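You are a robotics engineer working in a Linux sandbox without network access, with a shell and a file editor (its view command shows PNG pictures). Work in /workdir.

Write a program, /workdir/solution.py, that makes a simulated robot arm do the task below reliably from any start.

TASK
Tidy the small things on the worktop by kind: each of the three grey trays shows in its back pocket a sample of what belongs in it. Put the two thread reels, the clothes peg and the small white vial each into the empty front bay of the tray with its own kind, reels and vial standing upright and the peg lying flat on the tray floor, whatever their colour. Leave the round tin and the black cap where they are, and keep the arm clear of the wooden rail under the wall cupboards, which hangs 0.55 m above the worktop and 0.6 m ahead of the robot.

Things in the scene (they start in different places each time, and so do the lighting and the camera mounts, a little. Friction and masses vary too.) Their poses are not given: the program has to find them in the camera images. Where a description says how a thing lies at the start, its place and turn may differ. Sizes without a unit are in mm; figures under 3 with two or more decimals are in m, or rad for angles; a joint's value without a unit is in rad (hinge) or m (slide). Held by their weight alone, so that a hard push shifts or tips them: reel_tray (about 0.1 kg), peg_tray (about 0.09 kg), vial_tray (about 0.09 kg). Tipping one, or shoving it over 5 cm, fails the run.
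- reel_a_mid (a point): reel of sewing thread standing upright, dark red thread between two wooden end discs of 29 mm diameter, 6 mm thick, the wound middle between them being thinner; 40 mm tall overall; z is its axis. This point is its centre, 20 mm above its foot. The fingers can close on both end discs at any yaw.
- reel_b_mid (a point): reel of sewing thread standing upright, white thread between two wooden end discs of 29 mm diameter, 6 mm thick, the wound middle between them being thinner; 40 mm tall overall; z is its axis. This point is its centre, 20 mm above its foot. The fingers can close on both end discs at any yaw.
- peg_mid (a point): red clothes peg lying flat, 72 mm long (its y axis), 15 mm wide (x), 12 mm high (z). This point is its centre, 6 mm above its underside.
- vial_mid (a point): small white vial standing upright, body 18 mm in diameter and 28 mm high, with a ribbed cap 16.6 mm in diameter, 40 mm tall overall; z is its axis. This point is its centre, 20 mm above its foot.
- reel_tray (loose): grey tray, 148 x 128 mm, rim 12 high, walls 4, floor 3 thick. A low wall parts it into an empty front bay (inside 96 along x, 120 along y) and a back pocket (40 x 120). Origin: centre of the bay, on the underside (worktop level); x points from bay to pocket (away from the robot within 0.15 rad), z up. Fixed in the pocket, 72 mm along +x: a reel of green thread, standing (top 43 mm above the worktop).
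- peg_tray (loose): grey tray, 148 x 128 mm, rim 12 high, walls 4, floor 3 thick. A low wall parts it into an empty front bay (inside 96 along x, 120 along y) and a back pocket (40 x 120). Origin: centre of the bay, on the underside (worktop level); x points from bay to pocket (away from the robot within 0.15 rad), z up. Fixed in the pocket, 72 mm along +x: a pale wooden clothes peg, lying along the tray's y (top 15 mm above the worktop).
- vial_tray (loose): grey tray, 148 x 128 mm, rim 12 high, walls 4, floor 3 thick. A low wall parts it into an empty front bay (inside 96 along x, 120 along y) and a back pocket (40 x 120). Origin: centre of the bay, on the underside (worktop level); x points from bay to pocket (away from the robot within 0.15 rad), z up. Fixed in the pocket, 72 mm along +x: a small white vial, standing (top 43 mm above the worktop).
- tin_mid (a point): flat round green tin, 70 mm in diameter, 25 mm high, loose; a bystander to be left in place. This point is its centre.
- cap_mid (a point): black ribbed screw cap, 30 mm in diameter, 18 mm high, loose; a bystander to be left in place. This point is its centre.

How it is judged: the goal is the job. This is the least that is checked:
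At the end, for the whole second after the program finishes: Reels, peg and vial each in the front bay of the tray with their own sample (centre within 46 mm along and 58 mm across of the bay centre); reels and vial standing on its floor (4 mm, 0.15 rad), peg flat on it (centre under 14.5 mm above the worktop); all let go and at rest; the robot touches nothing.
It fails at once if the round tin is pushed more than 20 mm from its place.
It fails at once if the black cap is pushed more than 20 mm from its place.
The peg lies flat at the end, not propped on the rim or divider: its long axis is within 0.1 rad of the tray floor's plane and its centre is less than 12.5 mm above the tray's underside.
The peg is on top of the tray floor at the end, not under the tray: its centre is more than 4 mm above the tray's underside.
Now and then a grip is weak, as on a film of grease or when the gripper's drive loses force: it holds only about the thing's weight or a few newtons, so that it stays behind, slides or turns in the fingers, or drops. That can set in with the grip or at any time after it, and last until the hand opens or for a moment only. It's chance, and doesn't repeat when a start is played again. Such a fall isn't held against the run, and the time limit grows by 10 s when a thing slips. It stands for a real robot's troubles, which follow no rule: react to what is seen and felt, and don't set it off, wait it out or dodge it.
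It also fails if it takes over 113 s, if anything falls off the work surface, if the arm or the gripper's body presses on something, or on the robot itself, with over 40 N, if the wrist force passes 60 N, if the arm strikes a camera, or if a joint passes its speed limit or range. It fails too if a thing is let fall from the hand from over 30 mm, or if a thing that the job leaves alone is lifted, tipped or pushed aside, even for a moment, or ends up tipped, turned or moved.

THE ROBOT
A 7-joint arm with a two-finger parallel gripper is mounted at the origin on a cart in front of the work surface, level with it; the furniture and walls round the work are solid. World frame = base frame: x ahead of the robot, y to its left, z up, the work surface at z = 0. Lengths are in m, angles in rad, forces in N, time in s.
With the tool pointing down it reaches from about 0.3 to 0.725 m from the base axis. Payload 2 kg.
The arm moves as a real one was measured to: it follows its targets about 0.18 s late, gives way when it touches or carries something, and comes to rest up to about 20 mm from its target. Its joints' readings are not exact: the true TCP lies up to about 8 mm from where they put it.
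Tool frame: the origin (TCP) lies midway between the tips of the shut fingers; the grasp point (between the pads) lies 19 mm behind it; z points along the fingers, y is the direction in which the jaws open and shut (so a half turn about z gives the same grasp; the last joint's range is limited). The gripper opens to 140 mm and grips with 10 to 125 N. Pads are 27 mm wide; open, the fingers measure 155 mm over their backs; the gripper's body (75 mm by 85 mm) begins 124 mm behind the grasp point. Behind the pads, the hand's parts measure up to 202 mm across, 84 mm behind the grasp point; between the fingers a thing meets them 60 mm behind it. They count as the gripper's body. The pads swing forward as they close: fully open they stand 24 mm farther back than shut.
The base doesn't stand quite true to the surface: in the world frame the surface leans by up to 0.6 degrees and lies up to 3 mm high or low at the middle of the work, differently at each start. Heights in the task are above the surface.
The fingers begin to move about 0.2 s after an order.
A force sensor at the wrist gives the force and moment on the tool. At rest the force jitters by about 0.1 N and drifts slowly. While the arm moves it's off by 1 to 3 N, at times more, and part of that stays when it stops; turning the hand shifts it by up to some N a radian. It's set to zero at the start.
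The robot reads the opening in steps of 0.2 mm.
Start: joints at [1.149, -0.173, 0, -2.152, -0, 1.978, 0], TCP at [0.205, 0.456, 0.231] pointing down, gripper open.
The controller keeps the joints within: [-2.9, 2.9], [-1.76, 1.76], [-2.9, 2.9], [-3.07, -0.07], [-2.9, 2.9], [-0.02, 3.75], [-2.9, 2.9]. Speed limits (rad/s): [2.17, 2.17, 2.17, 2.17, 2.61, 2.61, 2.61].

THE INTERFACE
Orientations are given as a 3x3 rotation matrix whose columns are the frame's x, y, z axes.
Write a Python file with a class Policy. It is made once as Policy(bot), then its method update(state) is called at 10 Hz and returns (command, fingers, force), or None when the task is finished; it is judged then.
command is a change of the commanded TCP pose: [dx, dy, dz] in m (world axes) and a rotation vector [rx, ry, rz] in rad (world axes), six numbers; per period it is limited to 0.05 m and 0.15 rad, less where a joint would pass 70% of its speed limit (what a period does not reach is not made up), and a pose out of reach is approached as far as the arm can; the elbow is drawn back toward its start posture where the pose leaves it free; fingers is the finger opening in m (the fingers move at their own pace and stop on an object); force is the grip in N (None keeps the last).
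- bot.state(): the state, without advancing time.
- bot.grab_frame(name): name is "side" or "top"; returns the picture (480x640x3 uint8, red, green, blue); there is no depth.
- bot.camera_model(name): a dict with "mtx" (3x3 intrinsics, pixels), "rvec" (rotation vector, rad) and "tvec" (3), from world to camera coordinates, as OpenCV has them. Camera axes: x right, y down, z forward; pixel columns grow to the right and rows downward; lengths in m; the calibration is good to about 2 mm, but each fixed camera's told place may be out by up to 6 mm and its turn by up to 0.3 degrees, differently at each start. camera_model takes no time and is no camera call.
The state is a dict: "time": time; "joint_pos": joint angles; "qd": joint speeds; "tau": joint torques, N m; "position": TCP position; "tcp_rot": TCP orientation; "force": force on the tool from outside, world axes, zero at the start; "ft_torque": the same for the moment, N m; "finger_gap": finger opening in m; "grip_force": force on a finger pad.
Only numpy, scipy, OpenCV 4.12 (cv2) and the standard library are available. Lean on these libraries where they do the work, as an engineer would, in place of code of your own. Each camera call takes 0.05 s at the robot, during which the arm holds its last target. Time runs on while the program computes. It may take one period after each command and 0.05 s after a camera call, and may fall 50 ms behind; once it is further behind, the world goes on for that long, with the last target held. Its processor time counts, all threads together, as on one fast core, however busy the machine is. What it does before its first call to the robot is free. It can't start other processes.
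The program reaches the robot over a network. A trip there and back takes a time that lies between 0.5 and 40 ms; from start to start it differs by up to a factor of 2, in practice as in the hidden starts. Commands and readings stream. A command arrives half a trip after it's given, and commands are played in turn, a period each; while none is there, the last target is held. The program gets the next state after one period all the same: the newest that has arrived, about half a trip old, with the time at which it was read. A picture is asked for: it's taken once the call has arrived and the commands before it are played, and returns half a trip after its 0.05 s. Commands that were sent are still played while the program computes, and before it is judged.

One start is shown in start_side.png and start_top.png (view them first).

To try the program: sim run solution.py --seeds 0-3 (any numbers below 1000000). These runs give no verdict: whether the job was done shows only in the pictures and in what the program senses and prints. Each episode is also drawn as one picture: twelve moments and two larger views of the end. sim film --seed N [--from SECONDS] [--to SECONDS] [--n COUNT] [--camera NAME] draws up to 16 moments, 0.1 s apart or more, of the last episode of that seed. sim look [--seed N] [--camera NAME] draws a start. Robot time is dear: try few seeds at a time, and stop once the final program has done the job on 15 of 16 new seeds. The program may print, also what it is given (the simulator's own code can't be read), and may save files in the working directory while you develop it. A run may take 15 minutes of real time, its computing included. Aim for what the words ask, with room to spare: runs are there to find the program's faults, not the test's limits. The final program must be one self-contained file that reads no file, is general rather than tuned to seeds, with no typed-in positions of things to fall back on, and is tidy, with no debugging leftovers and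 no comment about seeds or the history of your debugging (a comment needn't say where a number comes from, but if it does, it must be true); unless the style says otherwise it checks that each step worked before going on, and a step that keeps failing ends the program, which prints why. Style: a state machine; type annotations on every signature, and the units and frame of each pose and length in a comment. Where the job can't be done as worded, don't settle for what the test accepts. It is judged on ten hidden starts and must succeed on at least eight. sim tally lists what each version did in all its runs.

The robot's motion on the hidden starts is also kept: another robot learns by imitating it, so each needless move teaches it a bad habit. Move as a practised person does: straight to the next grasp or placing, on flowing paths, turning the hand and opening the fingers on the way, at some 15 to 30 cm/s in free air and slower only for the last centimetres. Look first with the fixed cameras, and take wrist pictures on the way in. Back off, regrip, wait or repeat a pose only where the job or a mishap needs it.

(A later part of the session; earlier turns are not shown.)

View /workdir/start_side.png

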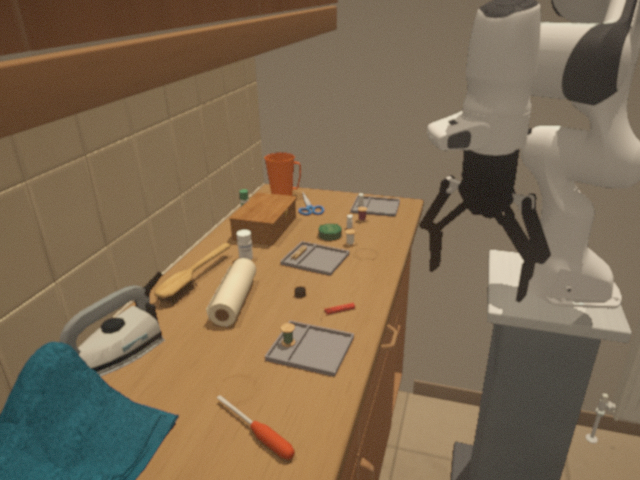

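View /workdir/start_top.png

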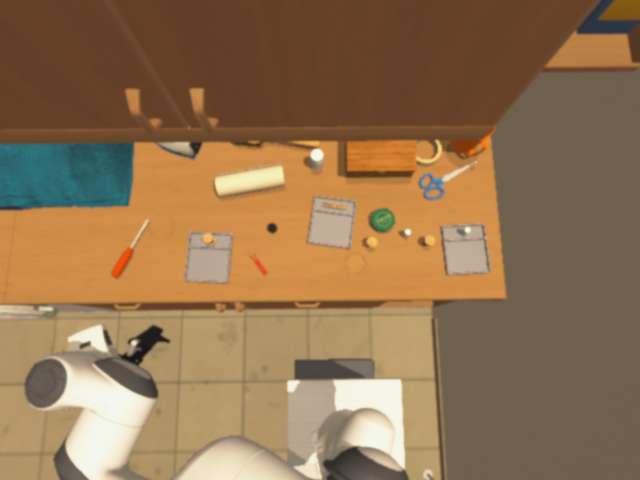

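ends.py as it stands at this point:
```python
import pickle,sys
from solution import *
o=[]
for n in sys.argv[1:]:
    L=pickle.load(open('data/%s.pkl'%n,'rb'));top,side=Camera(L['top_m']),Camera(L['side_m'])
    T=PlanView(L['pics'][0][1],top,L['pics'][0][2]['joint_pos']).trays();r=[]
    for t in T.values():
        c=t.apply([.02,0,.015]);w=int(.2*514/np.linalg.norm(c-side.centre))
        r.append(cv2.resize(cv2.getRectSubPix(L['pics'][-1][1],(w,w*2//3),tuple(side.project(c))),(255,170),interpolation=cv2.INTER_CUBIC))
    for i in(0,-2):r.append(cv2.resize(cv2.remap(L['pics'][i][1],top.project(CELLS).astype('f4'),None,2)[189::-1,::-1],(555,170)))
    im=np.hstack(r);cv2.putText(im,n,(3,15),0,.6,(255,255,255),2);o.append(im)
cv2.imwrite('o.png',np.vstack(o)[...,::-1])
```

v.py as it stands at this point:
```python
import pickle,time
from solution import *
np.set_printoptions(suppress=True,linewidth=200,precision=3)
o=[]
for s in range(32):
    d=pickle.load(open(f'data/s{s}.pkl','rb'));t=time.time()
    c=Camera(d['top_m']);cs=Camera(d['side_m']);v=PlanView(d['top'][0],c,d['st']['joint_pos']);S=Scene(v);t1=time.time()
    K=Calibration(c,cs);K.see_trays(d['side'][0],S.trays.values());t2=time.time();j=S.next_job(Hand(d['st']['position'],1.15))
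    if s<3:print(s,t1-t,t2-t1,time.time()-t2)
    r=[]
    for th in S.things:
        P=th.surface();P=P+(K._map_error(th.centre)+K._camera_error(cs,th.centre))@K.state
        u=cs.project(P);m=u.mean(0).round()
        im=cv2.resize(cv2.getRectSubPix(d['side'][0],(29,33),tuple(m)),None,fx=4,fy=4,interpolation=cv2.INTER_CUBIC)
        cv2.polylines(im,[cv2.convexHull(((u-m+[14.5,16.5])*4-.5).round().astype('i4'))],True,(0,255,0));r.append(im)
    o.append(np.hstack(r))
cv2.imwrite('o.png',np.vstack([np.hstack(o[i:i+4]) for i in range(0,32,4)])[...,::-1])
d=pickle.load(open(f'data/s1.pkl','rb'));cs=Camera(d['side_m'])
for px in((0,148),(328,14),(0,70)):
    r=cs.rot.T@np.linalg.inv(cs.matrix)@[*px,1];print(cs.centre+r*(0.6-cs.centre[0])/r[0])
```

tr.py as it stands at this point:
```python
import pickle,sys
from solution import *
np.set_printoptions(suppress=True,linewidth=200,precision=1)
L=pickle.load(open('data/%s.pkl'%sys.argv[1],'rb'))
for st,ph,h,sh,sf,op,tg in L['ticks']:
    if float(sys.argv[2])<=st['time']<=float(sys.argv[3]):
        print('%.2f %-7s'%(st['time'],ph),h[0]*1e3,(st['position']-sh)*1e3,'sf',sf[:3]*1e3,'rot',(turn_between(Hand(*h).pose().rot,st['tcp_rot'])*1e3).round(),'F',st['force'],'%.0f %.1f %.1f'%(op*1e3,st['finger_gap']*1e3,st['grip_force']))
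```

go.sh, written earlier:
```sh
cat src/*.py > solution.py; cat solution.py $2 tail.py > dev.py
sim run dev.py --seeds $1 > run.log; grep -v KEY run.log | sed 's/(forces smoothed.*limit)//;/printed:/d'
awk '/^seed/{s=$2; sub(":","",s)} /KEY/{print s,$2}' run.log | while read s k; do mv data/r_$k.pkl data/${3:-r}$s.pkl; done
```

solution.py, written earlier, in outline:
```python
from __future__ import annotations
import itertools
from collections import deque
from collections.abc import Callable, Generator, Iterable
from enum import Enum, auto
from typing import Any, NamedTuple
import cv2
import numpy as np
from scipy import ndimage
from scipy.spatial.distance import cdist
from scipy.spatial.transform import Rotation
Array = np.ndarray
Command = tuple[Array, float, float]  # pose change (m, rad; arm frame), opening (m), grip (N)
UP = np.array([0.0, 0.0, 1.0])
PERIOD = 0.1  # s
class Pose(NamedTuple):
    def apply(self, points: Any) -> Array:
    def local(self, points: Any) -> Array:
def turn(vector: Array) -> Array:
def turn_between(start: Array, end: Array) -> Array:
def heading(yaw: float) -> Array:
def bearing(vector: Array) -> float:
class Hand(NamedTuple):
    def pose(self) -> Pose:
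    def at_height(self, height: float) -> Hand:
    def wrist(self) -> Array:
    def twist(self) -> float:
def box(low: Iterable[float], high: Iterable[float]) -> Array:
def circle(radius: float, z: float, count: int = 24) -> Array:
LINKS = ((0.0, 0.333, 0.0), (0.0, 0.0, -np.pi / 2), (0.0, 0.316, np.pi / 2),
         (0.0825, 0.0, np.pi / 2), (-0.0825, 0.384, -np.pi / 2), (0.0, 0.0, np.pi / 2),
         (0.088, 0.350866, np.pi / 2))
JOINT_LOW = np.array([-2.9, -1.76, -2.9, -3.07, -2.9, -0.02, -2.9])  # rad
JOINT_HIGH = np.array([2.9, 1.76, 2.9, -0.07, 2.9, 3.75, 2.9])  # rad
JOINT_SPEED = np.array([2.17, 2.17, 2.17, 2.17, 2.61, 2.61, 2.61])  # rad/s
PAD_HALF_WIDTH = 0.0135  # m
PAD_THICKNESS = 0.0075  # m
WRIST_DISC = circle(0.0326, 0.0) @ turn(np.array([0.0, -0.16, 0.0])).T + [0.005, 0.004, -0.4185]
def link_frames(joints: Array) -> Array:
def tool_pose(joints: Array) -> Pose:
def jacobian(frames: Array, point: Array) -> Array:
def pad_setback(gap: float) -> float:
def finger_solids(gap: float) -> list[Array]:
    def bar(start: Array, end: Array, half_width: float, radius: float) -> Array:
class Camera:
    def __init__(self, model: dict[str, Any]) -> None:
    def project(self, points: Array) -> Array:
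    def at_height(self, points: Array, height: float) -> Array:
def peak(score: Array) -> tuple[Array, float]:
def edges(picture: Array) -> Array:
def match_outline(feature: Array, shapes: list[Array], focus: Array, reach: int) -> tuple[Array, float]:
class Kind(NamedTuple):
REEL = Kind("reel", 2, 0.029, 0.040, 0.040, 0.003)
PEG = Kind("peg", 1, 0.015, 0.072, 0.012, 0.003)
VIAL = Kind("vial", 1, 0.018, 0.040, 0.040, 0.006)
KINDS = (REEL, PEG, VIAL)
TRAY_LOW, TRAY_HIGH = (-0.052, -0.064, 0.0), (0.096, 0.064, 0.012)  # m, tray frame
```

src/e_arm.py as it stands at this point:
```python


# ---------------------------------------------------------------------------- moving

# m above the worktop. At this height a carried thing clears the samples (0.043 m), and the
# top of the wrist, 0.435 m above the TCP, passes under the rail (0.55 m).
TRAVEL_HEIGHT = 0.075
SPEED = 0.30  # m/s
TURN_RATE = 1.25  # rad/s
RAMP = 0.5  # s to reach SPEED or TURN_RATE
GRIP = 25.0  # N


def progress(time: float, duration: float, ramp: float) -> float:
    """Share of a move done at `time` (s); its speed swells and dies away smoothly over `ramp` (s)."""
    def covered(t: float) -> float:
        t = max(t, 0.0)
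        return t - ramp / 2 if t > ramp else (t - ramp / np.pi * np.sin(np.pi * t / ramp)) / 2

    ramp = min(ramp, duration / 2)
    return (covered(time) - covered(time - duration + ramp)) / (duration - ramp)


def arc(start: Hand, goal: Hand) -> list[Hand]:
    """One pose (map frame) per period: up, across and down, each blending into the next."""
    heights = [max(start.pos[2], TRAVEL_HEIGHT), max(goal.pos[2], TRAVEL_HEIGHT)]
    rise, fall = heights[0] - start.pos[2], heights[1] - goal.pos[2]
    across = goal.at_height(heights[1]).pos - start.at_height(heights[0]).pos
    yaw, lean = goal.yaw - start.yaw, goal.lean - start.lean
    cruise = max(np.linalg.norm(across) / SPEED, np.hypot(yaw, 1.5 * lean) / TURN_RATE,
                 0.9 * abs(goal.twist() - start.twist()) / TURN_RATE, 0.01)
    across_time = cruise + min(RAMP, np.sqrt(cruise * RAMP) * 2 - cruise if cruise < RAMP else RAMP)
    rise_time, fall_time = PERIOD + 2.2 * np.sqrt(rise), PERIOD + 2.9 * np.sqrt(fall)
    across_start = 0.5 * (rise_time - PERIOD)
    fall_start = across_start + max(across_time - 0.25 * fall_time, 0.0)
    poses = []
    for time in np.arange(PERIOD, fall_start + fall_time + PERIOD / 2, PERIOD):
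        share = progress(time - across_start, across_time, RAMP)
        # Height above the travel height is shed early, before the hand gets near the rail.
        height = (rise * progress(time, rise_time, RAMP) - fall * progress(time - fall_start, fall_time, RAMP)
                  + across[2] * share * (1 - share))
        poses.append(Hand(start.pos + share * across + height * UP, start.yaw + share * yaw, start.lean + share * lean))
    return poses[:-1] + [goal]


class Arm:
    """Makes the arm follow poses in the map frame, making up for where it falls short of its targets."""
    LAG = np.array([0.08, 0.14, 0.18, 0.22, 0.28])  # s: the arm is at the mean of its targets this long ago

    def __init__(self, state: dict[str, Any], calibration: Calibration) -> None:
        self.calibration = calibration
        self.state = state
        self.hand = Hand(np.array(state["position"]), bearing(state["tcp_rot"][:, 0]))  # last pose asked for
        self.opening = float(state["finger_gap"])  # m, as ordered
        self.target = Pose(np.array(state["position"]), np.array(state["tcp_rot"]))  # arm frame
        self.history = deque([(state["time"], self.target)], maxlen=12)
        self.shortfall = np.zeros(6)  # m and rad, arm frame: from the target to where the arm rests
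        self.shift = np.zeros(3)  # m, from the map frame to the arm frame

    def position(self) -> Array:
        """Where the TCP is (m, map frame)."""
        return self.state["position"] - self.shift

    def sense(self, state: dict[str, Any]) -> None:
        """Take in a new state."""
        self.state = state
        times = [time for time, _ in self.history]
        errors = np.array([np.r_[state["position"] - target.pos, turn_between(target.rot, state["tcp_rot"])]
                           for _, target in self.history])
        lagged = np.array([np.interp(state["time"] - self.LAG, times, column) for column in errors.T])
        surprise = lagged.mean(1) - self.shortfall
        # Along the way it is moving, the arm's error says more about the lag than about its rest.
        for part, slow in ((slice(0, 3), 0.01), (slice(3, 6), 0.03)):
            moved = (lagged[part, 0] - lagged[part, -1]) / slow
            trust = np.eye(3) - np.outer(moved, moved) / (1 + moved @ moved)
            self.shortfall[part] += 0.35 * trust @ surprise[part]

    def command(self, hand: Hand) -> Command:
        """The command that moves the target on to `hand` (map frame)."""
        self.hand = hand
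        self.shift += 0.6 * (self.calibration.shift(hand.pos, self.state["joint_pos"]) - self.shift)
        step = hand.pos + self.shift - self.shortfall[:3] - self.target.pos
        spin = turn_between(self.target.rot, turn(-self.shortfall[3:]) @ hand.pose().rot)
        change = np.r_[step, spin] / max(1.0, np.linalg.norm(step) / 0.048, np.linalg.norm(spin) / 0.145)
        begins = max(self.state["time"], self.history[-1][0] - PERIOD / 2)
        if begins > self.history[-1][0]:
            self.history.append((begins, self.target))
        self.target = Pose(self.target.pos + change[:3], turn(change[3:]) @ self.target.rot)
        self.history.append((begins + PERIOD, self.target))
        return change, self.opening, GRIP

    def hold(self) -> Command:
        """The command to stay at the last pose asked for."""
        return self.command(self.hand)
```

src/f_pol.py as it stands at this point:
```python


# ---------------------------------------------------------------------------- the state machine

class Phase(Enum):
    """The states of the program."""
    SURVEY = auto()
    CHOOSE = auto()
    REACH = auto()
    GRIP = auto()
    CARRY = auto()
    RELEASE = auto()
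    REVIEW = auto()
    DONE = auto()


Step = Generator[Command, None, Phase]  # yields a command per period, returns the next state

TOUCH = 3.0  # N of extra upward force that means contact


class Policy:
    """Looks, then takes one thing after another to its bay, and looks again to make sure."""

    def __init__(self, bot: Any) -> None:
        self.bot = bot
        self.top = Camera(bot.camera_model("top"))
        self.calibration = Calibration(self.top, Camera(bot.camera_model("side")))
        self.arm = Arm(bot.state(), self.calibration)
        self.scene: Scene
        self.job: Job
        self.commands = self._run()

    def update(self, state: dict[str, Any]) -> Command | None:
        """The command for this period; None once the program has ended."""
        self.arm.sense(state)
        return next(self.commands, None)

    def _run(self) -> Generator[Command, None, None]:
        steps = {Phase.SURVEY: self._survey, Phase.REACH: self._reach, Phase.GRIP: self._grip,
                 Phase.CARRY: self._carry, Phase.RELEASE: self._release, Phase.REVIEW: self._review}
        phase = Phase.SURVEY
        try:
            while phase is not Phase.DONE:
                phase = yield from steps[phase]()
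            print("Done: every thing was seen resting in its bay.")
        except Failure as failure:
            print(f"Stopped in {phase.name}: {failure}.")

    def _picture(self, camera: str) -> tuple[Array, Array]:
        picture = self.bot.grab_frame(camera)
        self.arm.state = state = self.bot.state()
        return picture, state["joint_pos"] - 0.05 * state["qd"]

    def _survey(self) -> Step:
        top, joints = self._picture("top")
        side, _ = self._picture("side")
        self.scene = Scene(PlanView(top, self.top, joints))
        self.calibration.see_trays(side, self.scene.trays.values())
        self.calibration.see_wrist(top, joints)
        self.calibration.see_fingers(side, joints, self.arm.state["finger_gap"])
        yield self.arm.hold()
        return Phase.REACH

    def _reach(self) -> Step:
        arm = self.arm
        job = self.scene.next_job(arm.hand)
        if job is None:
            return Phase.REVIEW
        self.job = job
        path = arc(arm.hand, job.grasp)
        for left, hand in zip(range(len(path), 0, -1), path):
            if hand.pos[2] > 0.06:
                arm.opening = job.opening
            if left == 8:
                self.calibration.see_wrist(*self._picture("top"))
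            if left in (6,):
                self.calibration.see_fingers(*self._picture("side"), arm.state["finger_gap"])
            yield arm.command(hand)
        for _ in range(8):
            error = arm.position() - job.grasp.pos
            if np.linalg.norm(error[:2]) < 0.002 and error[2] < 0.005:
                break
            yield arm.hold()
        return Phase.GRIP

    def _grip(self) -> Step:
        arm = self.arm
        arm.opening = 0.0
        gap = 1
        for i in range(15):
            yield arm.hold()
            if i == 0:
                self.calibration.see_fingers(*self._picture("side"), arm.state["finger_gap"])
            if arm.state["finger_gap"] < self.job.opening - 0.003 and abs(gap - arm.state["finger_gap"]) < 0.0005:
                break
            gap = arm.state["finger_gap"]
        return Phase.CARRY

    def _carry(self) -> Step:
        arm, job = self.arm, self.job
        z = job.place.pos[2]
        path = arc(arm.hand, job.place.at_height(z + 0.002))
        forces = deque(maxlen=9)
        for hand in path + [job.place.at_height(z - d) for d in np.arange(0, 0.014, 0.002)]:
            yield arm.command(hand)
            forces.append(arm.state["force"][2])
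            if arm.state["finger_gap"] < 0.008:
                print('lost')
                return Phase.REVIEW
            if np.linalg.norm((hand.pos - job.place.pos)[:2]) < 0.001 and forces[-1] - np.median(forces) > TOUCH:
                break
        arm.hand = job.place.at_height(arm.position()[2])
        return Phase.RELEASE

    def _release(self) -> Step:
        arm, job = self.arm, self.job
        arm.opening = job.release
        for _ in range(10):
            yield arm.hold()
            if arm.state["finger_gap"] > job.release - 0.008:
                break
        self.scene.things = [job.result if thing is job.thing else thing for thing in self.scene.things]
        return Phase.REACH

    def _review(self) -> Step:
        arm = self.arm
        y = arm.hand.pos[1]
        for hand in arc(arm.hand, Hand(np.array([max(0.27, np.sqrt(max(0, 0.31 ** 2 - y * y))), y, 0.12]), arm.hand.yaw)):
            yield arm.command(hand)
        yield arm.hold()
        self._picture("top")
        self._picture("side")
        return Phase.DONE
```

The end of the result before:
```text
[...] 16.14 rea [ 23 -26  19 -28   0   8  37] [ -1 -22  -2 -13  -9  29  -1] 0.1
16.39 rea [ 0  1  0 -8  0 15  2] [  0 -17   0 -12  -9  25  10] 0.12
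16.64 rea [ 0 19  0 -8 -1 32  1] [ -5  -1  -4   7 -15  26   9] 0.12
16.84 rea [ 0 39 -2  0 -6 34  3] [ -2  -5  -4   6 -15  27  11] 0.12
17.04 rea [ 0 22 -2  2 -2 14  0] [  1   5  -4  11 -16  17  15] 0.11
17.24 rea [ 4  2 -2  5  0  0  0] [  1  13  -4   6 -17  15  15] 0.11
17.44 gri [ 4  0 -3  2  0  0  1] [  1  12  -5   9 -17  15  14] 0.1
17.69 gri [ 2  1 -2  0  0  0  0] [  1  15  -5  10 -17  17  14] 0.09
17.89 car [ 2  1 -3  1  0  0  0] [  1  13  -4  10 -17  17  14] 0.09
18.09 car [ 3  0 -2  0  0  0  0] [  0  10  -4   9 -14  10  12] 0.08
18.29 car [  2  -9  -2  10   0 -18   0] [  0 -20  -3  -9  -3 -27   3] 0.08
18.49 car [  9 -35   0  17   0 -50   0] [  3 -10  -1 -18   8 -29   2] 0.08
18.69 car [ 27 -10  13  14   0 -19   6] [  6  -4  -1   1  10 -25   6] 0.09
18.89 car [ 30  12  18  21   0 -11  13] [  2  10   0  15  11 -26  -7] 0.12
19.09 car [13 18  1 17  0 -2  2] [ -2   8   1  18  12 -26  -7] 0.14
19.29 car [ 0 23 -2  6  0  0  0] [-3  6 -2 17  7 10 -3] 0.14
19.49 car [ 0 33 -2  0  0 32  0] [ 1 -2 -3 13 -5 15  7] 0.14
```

```bash
cd /workdir; cat > ed.py <<'E'
def sub(f,a,b):
    f='/workdir/src/'+f;s=open(f).read();assert s.count(a)==1,(s.count(a),a);open(f,'w').write(s.replace(a,b))
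def span(f,a,b,new):
    f='/workdir/src/'+f;s=open(f).read();i=s.index(a);j=s.index(b,i) if b else len(s);open(f,'w').write(s[:i]+new+s[j:])
E
python3 - <<'E'
from ed import *
span('e_arm.py','def arc(',None,'''def arc(start: Hand, goal: Hand) -> list[Hand]:
    """One pose (map frame) per period: up, across and down, each blending into the next."""
    rise, fall = max(TRAVEL_HEIGHT - start.pos[2], 0.0), max(TRAVEL_HEIGHT - goal.pos[2], 0.0)
    across = goal.pos - start.pos + (fall - rise) * UP
    yaw, lean = goal.yaw - start.yaw, goal.lean - start.lean
    cruise = max(np.linalg.norm(across) / SPEED, np.hypot(yaw, 1.5 * lean) / TURN_RATE,
                 np.linalg.norm(goal.wrist() - start.wrist()) / (1.2 * SPEED),
                 0.85 * abs(goal.twist() - start.twist()) / TURN_RATE, 0.01)
    across_time = cruise + RAMP if cruise > RAMP else 2 * np.sqrt(cruise * RAMP)
    rise_time, fall_time = PERIOD + 2.2 * np.sqrt(rise), PERIOD + 3.9 * np.sqrt(fall)
    across_start = 0.5 * (rise_time - PERIOD)
    fall_start = across_start + max(across_time - 0.2 * fall_time, 0.0)
    poses = []
    for time in np.arange(PERIOD, fall_start + fall_time + PERIOD / 2, PERIOD):
        share = progress(time - across_start, across_time)
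        height = rise * progress(time, rise_time)
        # Most of the way down is brisk and its end slow.
        height -= fall * (0.7 * progress(time - fall_start, 0.68 * fall_time) + 0.3 * progress(time - fall_start, fall_time))
        # The path sags, so that the hand is high only where it is far from the rail.
        height -= abs(across[2]) * share * (1 - share)
        poses.append(Hand(start.pos + share * across + height * UP, start.yaw + share * yaw, start.lean + share * lean))
    return poses[:-1] + [goal]


def offset(start: Pose, end: Pose) -> Array:
    """Shift (m) and rotation vector (rad) from one pose to another, in their common frame."""
    return np.r_[end.pos - start.pos, turn_between(start.rot, end.rot)]


def moved(pose: Pose, change: Array) -> Pose:
    """A pose after a shift (m) and a turn (rad) given in its parent frame's axes."""
    return Pose(pose.pos + change[:3], turn(change[3:]) @ pose.rot)


class Arm:
    """Makes the arm follow poses in the map frame, making up for where it falls short of its targets."""
    LAG = np.array([0.10, 0.15, 0.19, 0.23, 0.28])  # s: the arm is at the mean of its aims this long ago
    EXTRA_LAG = np.array([-0.025, 0.035, -0.025, 0.045, -0.02, -0.02, 0.0])  # s, by joint
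    FRICTION = np.array([0.006, 0.012, 0.005, 0.011, 0.018, 0.021, 0.012])  # rad by which each joint trails
    GAIN = np.array([0.3] * 3 + [0.12] * 3)  # share of the remaining error taken out per period

    def __init__(self, state: dict[str, Any], calibration: Calibration) -> None:
        self.calibration = calibration
        self.state = state
        self.hand = Hand(np.array(state["position"]), bearing(state["tcp_rot"][:, 0]))  # last asked for, map frame
        self.velocity = np.zeros(3)  # m/s, of that pose
        self.opening = float(state["finger_gap"])  # m, as ordered
        self.target = Pose(np.array(state["position"]), np.array(state["tcp_rot"]))  # as commanded, arm frame
        self.aims = deque([(state["time"], self.target)], maxlen=12)  # targets less the lead for lag and friction
        self.direction = np.zeros(7)  # -1 to 1: which way each joint last moved
        self.shortfall = np.zeros(6)  # m and rad, arm frame: from the aim to where the arm goes
        self.shift = np.zeros(3)  # m, from the map frame to the arm frame

    def position(self) -> Array:
        """Where the TCP is (m, map frame)."""
        return self.state["position"] - self.shift

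    def gap(self) -> float:
        """The opening of the fingers (m)."""
        return float(self.state["finger_gap"])

    def sense(self, state: dict[str, Any]) -> None:
        """Take in a new state."""
        self.state = state
        times = [time for time, _ in self.aims]
        errors = np.array([offset(aim, Pose(state["position"], state["tcp_rot"])) for _, aim in self.aims])
        lagged = np.array([np.interp(state["time"] - self.LAG, times, column) for column in errors.T])
        correction = self.GAIN * (lagged.mean(1) - self.shortfall)
        # Along the way the arm is moving, its error is mostly lag, and is left alone.
        for part, slow in ((slice(0, 3), 0.01), (slice(3, 6), 0.03)):
            way = (lagged[part, 0] - lagged[part, -1]) / slow
            self.shortfall[part] += correction[part] - way * (way @ correction[part]) / (1 + way @ way)

    def command(self, hand: Hand) -> Command:
        """The command that moves the arm on to `hand` (map frame)."""
        joints = self.state["joint_pos"]
        motion = offset(self.hand.pose(), hand.pose())
        self.hand, self.velocity = hand, motion[:3] / PERIOD
        self.shift += 0.6 * (self.calibration.shift(hand.pos, joints) - self.shift)
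        aim = moved(hand.pose(), np.r_[self.shift, 0.0, 0.0, 0.0] - self.shortfall)
        begins = max(self.state["time"], self.aims[-1][0] - PERIOD / 2)
        if begins > self.aims[-1][0]:
            self.aims.append((begins, self.aims[-1][1]))
        self.aims.append((begins + PERIOD, aim))

        rates = jacobian(link_frames(joints), self.state["position"])
        drift = PERIOD * self.state["qd"]  # only its part that leaves the tool still is kept
        joint_motion = drift + np.linalg.pinv(rates, rcond=0.02) @ (motion - rates @ drift)
        self.direction = np.clip(self.direction + joint_motion / 0.003, -1.0, 1.0)
        lead = rates @ (self.FRICTION * self.direction + self.EXTRA_LAG * joint_motion / PERIOD)

        change = offset(self.target, moved(aim, lead))
        change /= max(1.0, np.linalg.norm(change[:3]) / 0.049, np.linalg.norm(change[3:]) / 0.149)
        self.target = moved(self.target, change)
        return change, self.opening, GRIP

    def hold(self) -> Command:
        """The command to stay at the last pose asked for."""
        return self.command(self.hand)
''')
span('e_arm.py','def progress(','def arc(','''def progress(time: float, duration: float) -> float:
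    """Share done at `time` (s) of a move lasting `duration` (s) whose speed swells and dies away smoothly."""
    def covered(t: float) -> float:
        t = max(t, 0.0)
        return t - ramp / 2 if t > ramp else (t - ramp / np.pi * np.sin(np.pi * t / ramp)) / 2

    ramp = min(RAMP, duration / 2)
    return (covered(time) - covered(time - duration + ramp)) / (duration - ramp)


''')
sub('f_pol.py','left == 8','left == 11');sub('f_pol.py','left in (6,)','left in (9,)')
E
cat > x_drop.py <<'E'

class Policy(Policy):
    def _carry(s):
        arm,job=s.arm,s.job;path=arc(arm.hand,job.place.at_height(.075));k=np.random.default_rng().integers(3,max(4,len(path)-1))
        for i,h in enumerate(path):
            if i==k:arm.opening=job.thing.kind.width+.001;print('drop',i,len(path),job.thing.kind.name)
            yield arm.command(h)
        yield arm.hold();yield arm.hold()
        s.scene.things=[t for t in s.scene.things if t is not job.thing]
        return Phase.REACH
E
bash go.sh 7-10 x_drop.py d; python3 ends.py d7 d8 d9 d10
```

View /workdir/o.png

```text
seed 7: ran (23.82 s, 0.21 s of it while the program computed)
  peaks : {'wrist_N': 6.72, 'joint_speed': 0.37}
    3.5 grip vial err [ 2.8  2.7 -0.4] shift [ 2.5 -2.7  6.5] yaw 1.3 lean 0.0 open 40 gap 16.5 gf 26 F [ 0.1 -0.1  0.5] CARRY
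    drop 8 12 vial
    4.9   set err [-6.2 -6.  53.3] gap 19.0 F [-0.4  0.3 -0.6] REACH
    8.0 grip reel err [ 4.2 -0.1 -1.7] shift [ 0.1 -3.3  3.3] yaw 1.3 lean 0.0 open 61 gap 26.2 gf 24 F [-0.4  0.4  0.3] CARRY
    drop 8 19 reel
    10.1   set err [-0.3 -4.3 64.5] gap 30.0 F [-0.   0.1 -0.4] REACH
    13.6 grip peg err [ 2.3 -3.1  0.3] shift [-0.6 -2.   3.7] yaw 1.6 lean 0.0 open 47 gap 13.2 gf 26 F [-0.1  0.1  0. ] CARRY
    drop 10 17 peg
    15.5   set err [-1.1  7.7 71.8] gap 16.0 F [-0.4  0.8 -0.2] REACH
    18.9 grip reel err [3.4 1.3 0.3] shift [-0.  -1.9  4.2] yaw 1.6 lean 0.0 open 61 gap 25.6 gf 24 F [-0.8  0.1  2.6] CARRY
    drop 14 18 reel
    20.9   set err [-4.7  1.2 61.9] gap 30.0 F [-0.4 -0.1 -0.2] REACH
    22.4 review [] DONE
    Done: every thing was seen resting in its bay.
seed 8: ran (24.91 s, 0.18 s of it while the program computed)
  peaks : {'wrist_N': 18.59, 'joint_speed': 0.37}
    5.2 grip peg err [ 5.  -1.7  0.2] shift [2.6 0.4 2.3] yaw 1.1 lean 0.0 open 47 gap 13.2 gf 26 F [ 0.3  0.7 -0. ] CARRY
    drop 3 14 peg
    6.8   set err [-7.6  2.3 56.9] gap 16.0 F [-0.4  0.3 -1.1] REACH
    10.2 grip vial err [ 3.3 -1.2 -0.2] shift [2.8 1.2 3.3] yaw 1.0 lean 0.0 open 50 gap 16.5 gf 27 F [-0.4  0.2  0.2] CARRY
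    drop 4 15 vial
    11.9   set err [-3.4  6.8 65.6] gap 19.0 F [-0.   0.5  0.2] REACH
    14.2 grip reel err [ 3.3  1.9 -1.1] shift [2.9 0.9 3.2] yaw 1.0 lean 0.0 open 61 gap 26.1 gf 24 F [-0.   0.6 -0.9] CARRY
    drop 10 24 reel
    16.9   set err [-5.5  4.  60.6] gap 30.0 F [ 0.3  0.2 -0.8] REACH
    20.3 grip reel err [3.  1.8 0.2] shift [ 4.  -0.   4.3] yaw 1.3 lean 0.0 open 61 gap 25.6 gf 24 F [-0.   0.1  1.5] CARRY
    drop 7 15 reel
    22.0   set err [-4.3 -0.4 63.8] gap 30.0 F [ 0.9  0.3 -0.2] REACH
    23.5 review [] DONE
    Done: every thing was seen resting in its bay.
seed 9: ran (23.27 s, 0.16 s of it while the program computed)
  peaks : {'wrist_N': 15.8, 'joint_speed': 0.48}
    4.3 grip reel err [ 5.8  0.3 -0.6] shift [-4.8 -4.6  2.2] yaw 1.0 lean 0.0 open 61 gap 26.1 gf 24 F [-0.8  0.4  2. ] CARRY
    drop 14 18 reel
    6.3   set err [-0.4 -2.2 63. ] gap 30.0 F [ 0.   0.2 -0.3] REACH
    9.1 grip reel err [ 2.6 -4.8  1.5] shift [-5.6 -3.8  2.7] yaw 1.3 lean 0.0 open 61 gap 25.6 gf 24 F [-0.3 -0.2  0.3] CARRY
    drop 12 16 reel
    10.9   set err [-6.4  2.8 59.1] gap 30.0 F [ 0.3 -0.1  0.4] REACH
    14.1 grip peg err [ 3.1 -1.6  0.9] shift [-5.8 -3.5  3. ] yaw 1.0 lean 0.0 open 47 gap 13.2 gf 26 F [-0.5 -0.3 -0.6] CARRY
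    drop 9 16 peg
    15.9   set err [ 0.7  6.2 65.1] gap 16.0 F [ 0.4 -0.4 -0.8] REACH
    18.7 grip vial err [ 4.   1.4 -1.1] shift [-4.3 -2.5  2.6] yaw 1.0 lean 0.0 open 50 gap 16.5 gf 26 F [-0.3 -0.4 -0.8] CARRY
    drop 6 14 vial
    20.3   set err [-6.7 -2.  56.3] gap 19.0 F [ 0.  -0.2 -1. ] REACH
    21.9 review [] DONE
    Done: every thing was seen resting in its bay.
seed 10: ran (28.27 s, 0.15 s of it while the program computed)
  peaks : {'wrist_N': 5.74, 'joint_speed': 0.59}
    4.6 grip reel err [3.2 2.1 3.4] shift [ 3.5 -3.6  7. ] yaw 1.0 lean 0.0 open 51 gap 25.6 gf 25 F [-0.1 -0.7  1.3] CARRY
    drop 12 30 reel
    7.8   set err [-2.9 -5.2 65.2] gap 30.0 F [-0.2  0.2 -0.1] REACH
    11.7 grip peg err [ 4.4 -0.7 -0.3] shift [ 2.4 -2.6  5.1] yaw -0.0 lean -0.0 open 47 gap 13.2 gf 26 F [ 0.8  0.5 -0.3] CARRY
    drop 3 17 peg
    13.6   set err [-1.2  4.9 71.5] gap 16.0 F [ 1.6  0.6 -0.1] REACH
    17.0 grip reel err [ 3.8  0.1 -1.3] shift [ 2.6 -3.4  5.4] yaw -0.8 lean -0.0 open 61 gap 25.7 gf 24 F [ 1.2  0.6 -0.3] CARRY
    drop 3 21 reel
    19.3   set err [-6.1 -5.1 63.9] gap 30.0 F [ 1.2 -0.3 -0.2] REACH
    22.7 grip vial err [ 3.6 -2.2 -0.7] shift [ 2.1 -3.7  5.7] yaw -1.3 lean -0.0 open 50 gap 16.5 gf 26 F [ 1.5 -0.1 -0.4] CARRY
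    drop 5 26 vial
    25.5   set err [-1.3  4.4 62.2] gap 19.0 F [ 1.4 -0.2  0.4] REACH
    26.9 review [] DONE
    Done: every thing was seen resting in its bay.
seed 7 drawn, picture: /workdir/pics/film_49_7.png
seed 8 drawn, picture: /workdir/pics/film_49_8.png
seed 9 drawn, picture: /workdir/pics/film_49_9.png
seed 10 drawn, picture: /workdir/pics/film_49_10.png
4 run
```

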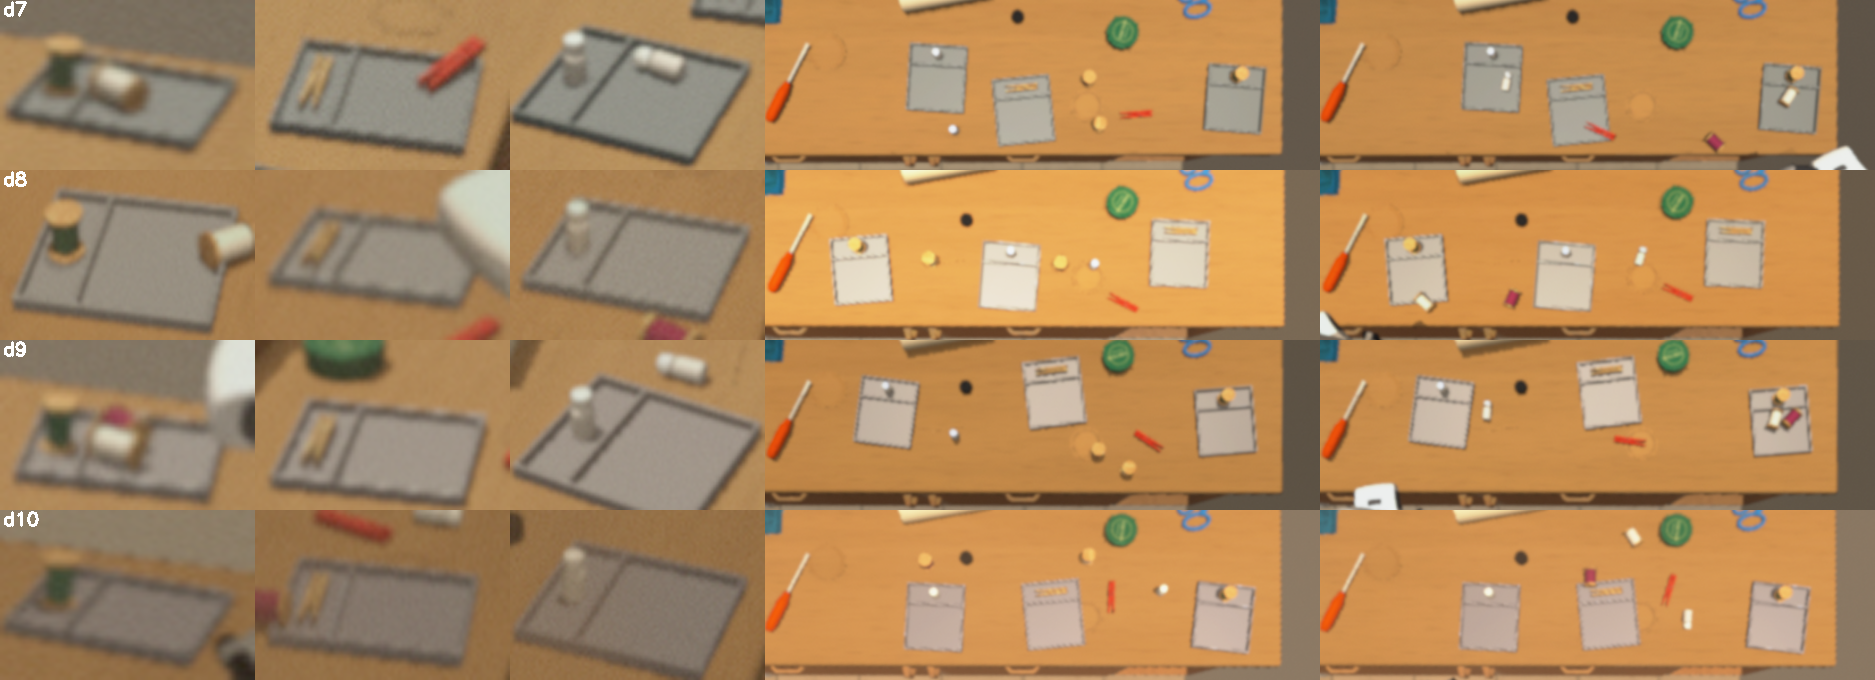

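```bash
cd /workdir; cat > v.py <<'E'
import pickle
from solution import *
P={7:[(1506,81),(1714,141),(1789,97)],8:[(1641,256),(1512,298),(1424,301)],9:[(1487,410),(1792,417),(1776,418)],10:[(1688,619),(1590,576),(1633,536)]}
o=[]
for k,(s,ps) in enumerate(P.items()):
    L=pickle.load(open(f'data/d{s}.pkl','rb'));top,side=Camera(L['top_m']),Camera(L['side_m']);r=[]
    for u,v in ps:
        p=CELLS[int(189-(v-170*k)*190/170),int(619-(u-1320)*620/555)]
        r.append(cv2.resize(cv2.getRectSubPix(L['pics'][-2][1],(25,25),tuple(top.project(p).round())),(300,300),interpolation=cv2.INTER_CUBIC))
        r.append(cv2.resize(cv2.getRectSubPix(L['pics'][-1][1],(31,31),tuple(side.project(p+.012*UP).round())),(300,300),interpolation=cv2.INTER_CUBIC))
    o.append(np.hstack(r))
cv2.imwrite('o.png',np.vstack(o)[...,::-1])
E
python3 v.py; python3 tr.py d9 2.2 5;python3 tr.py d10 15.3 17.2
```

View /workdir/o.png

```text
2.26 reach   [436.2   4.1  77.5] [395.1  83.4  87.2] sf [-4.1 -1.7 -3.4] rot [19. -9. 24.] F [ 0.1 -0.  -0.2] 61 61.1 0.0
2.36 reach   [449.1 -21.   76. ] [414.   57.8  86.7] sf [-2.7 -1.  -2.2] rot [ 13. -19.  26.] F [ 0.9 -0.2  0.9] 61 61.1 0.0
2.46 reach   [459.8 -41.8  75.2] [431.   31.2  86.9] sf [-0.9 -0.3 -0.4] rot [  8. -24.  21.] F [0.2 0.3 1.1] 61 61.1 0.0
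2.56 reach   [466.7 -55.3  75. ] [444.9   6.8  86.3] sf [0.8 0.4 1.5] rot [ 13. -22.   8.] F [ 0.3 -0.7  0.4] 61 61.1 0.0
2.66 reach   [469.7 -61.2  73.6] [457.2 -16.1  84.9] sf [2.2 0.8 3. ] rot [ 17. -20.  -3.] F [ 1.7 -0.9  1.1] 61 61.1 0.0
2.81 reach   [470.2 -62.2  67.4] [468.9 -47.1  80.7] sf [2.9 0.8 3.9] rot [ 12. -15. -16.] F [ 0.8 -2.4  0.4] 61 61.1 0.0
2.91 reach   [470.2 -62.2  55.3] [472.4 -58.2  77.5] sf [3.3 0.4 4.1] rot [  5. -10. -17.] F [1.4 0.6 0.7] 61 61.1 0.0
3.06 reach   [470.2 -62.2  39.8] [467.5 -63.9  66.9] sf [ 1.9 -0.2  3.3] rot [  1.   9. -14.] F [-0.1 -1.2  0.1] 61 61.1 0.0
3.16 reach   [470.2 -62.2  25.1] [462.7 -63.6  56.7] sf [-0.3 -0.4  2.8] rot [  0.  21. -11.] F [ 0.1 -0.4  0.1] 61 61.1 0.0
3.26 reach   [470.2 -62.2  14.7] [457.8 -61.6  42.2] sf [-3.3 -0.1  2.4] rot [ 2. 30. -9.] F [-0.2 -0.1 -0.3] 61 61.1 0.0
3.36 reach   [470.2 -62.2   9. ] [455.5 -60.2  26.3] sf [-6.6  0.4  1.7] rot [ 3. 33. -6.] F [-1.8 -1.3  1.4] 61 61.1 0.0
3.46 reach   [470.2 -62.2   6. ] [456.6 -60.2  12.3] sf [-9.5  0.8  0.6] rot [ 1. 32. -6.] F [-0.6 -0.9 -1.5] 61 61.1 0.0
3.56 reach   [470.2 -62.2   4.1] [459.4 -61.    2.1] sf [-11.7   1.   -1.3] rot [-1. 26. -6.] F [-0.4 -0.5 -2.2] 61 61.1 0.0
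3.66 reach   [470.2 -62.2   3.2] [462.5 -62.1  -2.7] sf [-12.9   0.9  -3.6] rot [-2. 21. -7.] F [-15.3   0.9  24.4] 61 60.9 13.2
3.76 reach   [470.2 -62.2   3. ] [465.2 -62.6  -1.6] sf [-13.4   0.7  -4.8] rot [ 0. 15. -8.] F [-0.3 -0.9 -1. ] 61 61.1 0.0
3.86 grip    [470.2 -62.2   3. ] [468.8 -63.4  -0.5] sf [-13.3   0.4  -5.2] rot [ 0.  8. -8.] F [ 0.3 -1.4 -0.1] 0 61.1 0.0
3.96 grip    [470.2 -62.2   3. ] [471.8 -63.2   0.9] sf [-12.8   0.2  -5.5] rot [ 1.  4. -8.] F [-0.1 -0.4 -0.3] 0 61.1 0.0
4.12 grip    [470.2 -62.2   3. ] [474.7 -62.1   2.1] sf [-11.7   0.4  -5.7] rot [ 2. -0. -6.] F [-0.   0.4 -0.7] 0 49.0 0.0
4.22 grip    [470.2 -62.2   3. ] [475.5 -61.8   2.3] sf [-10.7   0.5  -5.9] rot [ 2. -1. -4.] F [-0.9 -0.1  3.6] 0 26.2 24.3
4.32 carry   [470.2 -62.2   4.4] [476.  -61.9   2.4] sf [-9.6  0.5 -6. ] rot [ 2. -2. -2.] F [-0.8  0.4  2. ] 0 26.1 24.4
4.42 carry   [470.2 -62.2  12.8] [476.1 -62.    2.5] sf [-8.5  0.5 -6.1] rot [ 2. -2.  0.] F [-0.3  0.8  0.4] 0 26.1 24.2
4.52 carry   [470.2 -62.2  29.7] [476.4 -62.1   3. ] sf [-7.3  0.5 -6.1] rot [ 2. -3.  2.] F [-0.6  0.1 -1.1] 0 26.1 24.2
4.62 carry   [470.4 -63.3  50.2] [477.9 -61.9   6.3] sf [-5.7  0.6 -6. ] rot [ 2. -8.  5.] F [-0.4 -0.3 -1.8] 0 26.1 24.2
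4.72 carry   [471.5 -69.9  66.5] [481.6 -61.2  16.8] sf [-3.1  0.9 -5.8] rot [  4. -15.  -1.] F [ 1.2 -0.9 -2.6] 0 26.1 24.2
4.82 carry   [473.9 -85.2  74. ] [488.5 -60.6  36.7] sf [ 1.2  1.4 -5.4] rot [  6. -27. -20.] F [ 1.  -0.2 -1.2] 0 26.1 24.2
4.92 carry   [ 477.7 -108.9   75. ] [493.3 -62.1  60.6] sf [ 6.2  2.6 -4.5] rot [  8. -35. -41.] F [0.9 1.9 1.1] 0 26.1 24.2
15.36 reach   [609.7 -42.2   3.5] [603.3 -42.8  -0.6] sf [-12.1  -6.2  -8.2] rot [ 1. 24.  3.] F [ 1.1  0.4 -0.6] 61 61.1 0.0
15.46 reach   [609.7 -42.2   3. ] [605.6 -40.6  -2.9] sf [-12.7  -5.6 -10.1] rot [ 0. 18.  7.] F [ 0.9  0.7 -0.3] 61 61.1 0.0
15.56 reach   [609.7 -42.2   3. ] [607.7 -38.6  -2.2] sf [-12.7  -4.7 -11.2] rot [-0. 13. 10.] F [ 1.5  0.5 -0.5] 61 61.1 0.0
15.66 reach   [609.7 -42.2   3. ] [610.1 -37.4  -0.7] sf [-12.4  -3.6 -11.6] rot [-0.  9. 13.] F [ 1.3  0.7 -0.2] 61 61.1 0.0
15.76 reach   [609.7 -42.2   3. ] [612.  -37.3   0.7] sf [-11.8  -2.7 -11.9] rot [-0.  6. 13.] F [1.2 0.2 0.3] 61 61.1 0.0
15.86 reach   [609.7 -42.2   3. ] [612.9 -37.3   1.3] sf [-11.1  -1.8 -12.1] rot [-0.  5. 13.] F [ 1.3  0.2 -0.3] 61 61.1 0.0
15.96 reach   [609.7 -42.2   3. ] [613.  -37.3   1.4] sf [-10.5  -0.9 -12.5] rot [-0.  4. 13.] F [ 1.1  0.2 -0.3] 61 61.1 0.0
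16.06 reach   [609.7 -42.2   3. ] [613.1 -37.4   1.4] sf [ -9.9  -0.  -12.8] rot [-0.  4. 13.] F [ 1.   0.2 -0. ] 61 61.1 0.0
16.16 reach   [609.7 -42.2   3. ] [613.1 -37.4   1.4] sf [ -9.2   0.9 -13.1] rot [-0.  4. 13.] F [ 1.1  0.2 -0.4] 61 61.1 0.0
16.26 reach   [609.7 -42.2   3. ] [613.2 -37.8   1.4] sf [ -8.6   1.7 -13.3] rot [-0.  4. 12.] F [ 1.4  0.2 -0.3] 61 61.1 0.0
16.36 reach   [609.7 -42.2   3. ] [613.2 -38.5   1.4] sf [ -7.9   2.3 -13.6] rot [-1.  3. 11.] F [ 1.   0.2 -0.3] 61 61.1 0.0
16.46 grip    [609.7 -42.2   3. ] [613.3 -39.5   1.5] sf [ -7.2   2.7 -13.9] rot [-1.  3.  9.] F [ 1.2  0.6 -0.2] 0 61.1 0.0
16.56 grip    [609.7 -42.2   3. ] [613.3 -40.6   1.3] sf [ -6.6   2.8 -14.2] rot [-1.  3.  8.] F [1.2 0.7 0.1] 0 61.1 0.0
16.71 grip    [609.7 -42.2   3. ] [613.3 -41.7   1.3] sf [ -5.8   2.8 -14.5] rot [-1.  3.  6.] F [ 1.   0.6 -0. ] 0 51.0 0.0
16.81 grip    [609.7 -42.2   3. ] [613.4 -42.    1.3] sf [ -5.1   2.8 -14.8] rot [-2.  3.  6.] F [0.8 1.4 2.8] 0 26.4 15.6
16.91 grip    [609.7 -42.2   3. ] [613.7 -42.1   1.7] sf [ -4.4   2.8 -15. ] rot [-2.  2.  5.] F [1.3 0.2 0. ] 0 25.7 24.3
17.01 carry   [609.7 -42.2   4.4] [613.5 -42.2   1.7] sf [ -3.7   2.8 -15.2] rot [-2.  2.  5.] F [ 1.2  0.6 -0.3] 0 25.7 24.3
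17.11 carry   [609.7 -42.2  12.8] [612.9 -42.3   1.6] sf [ -3.1   2.8 -15.5] rot [-2.  2.  5.] F [ 1.1  0.6 -0.7] 0 25.7 24.3
```

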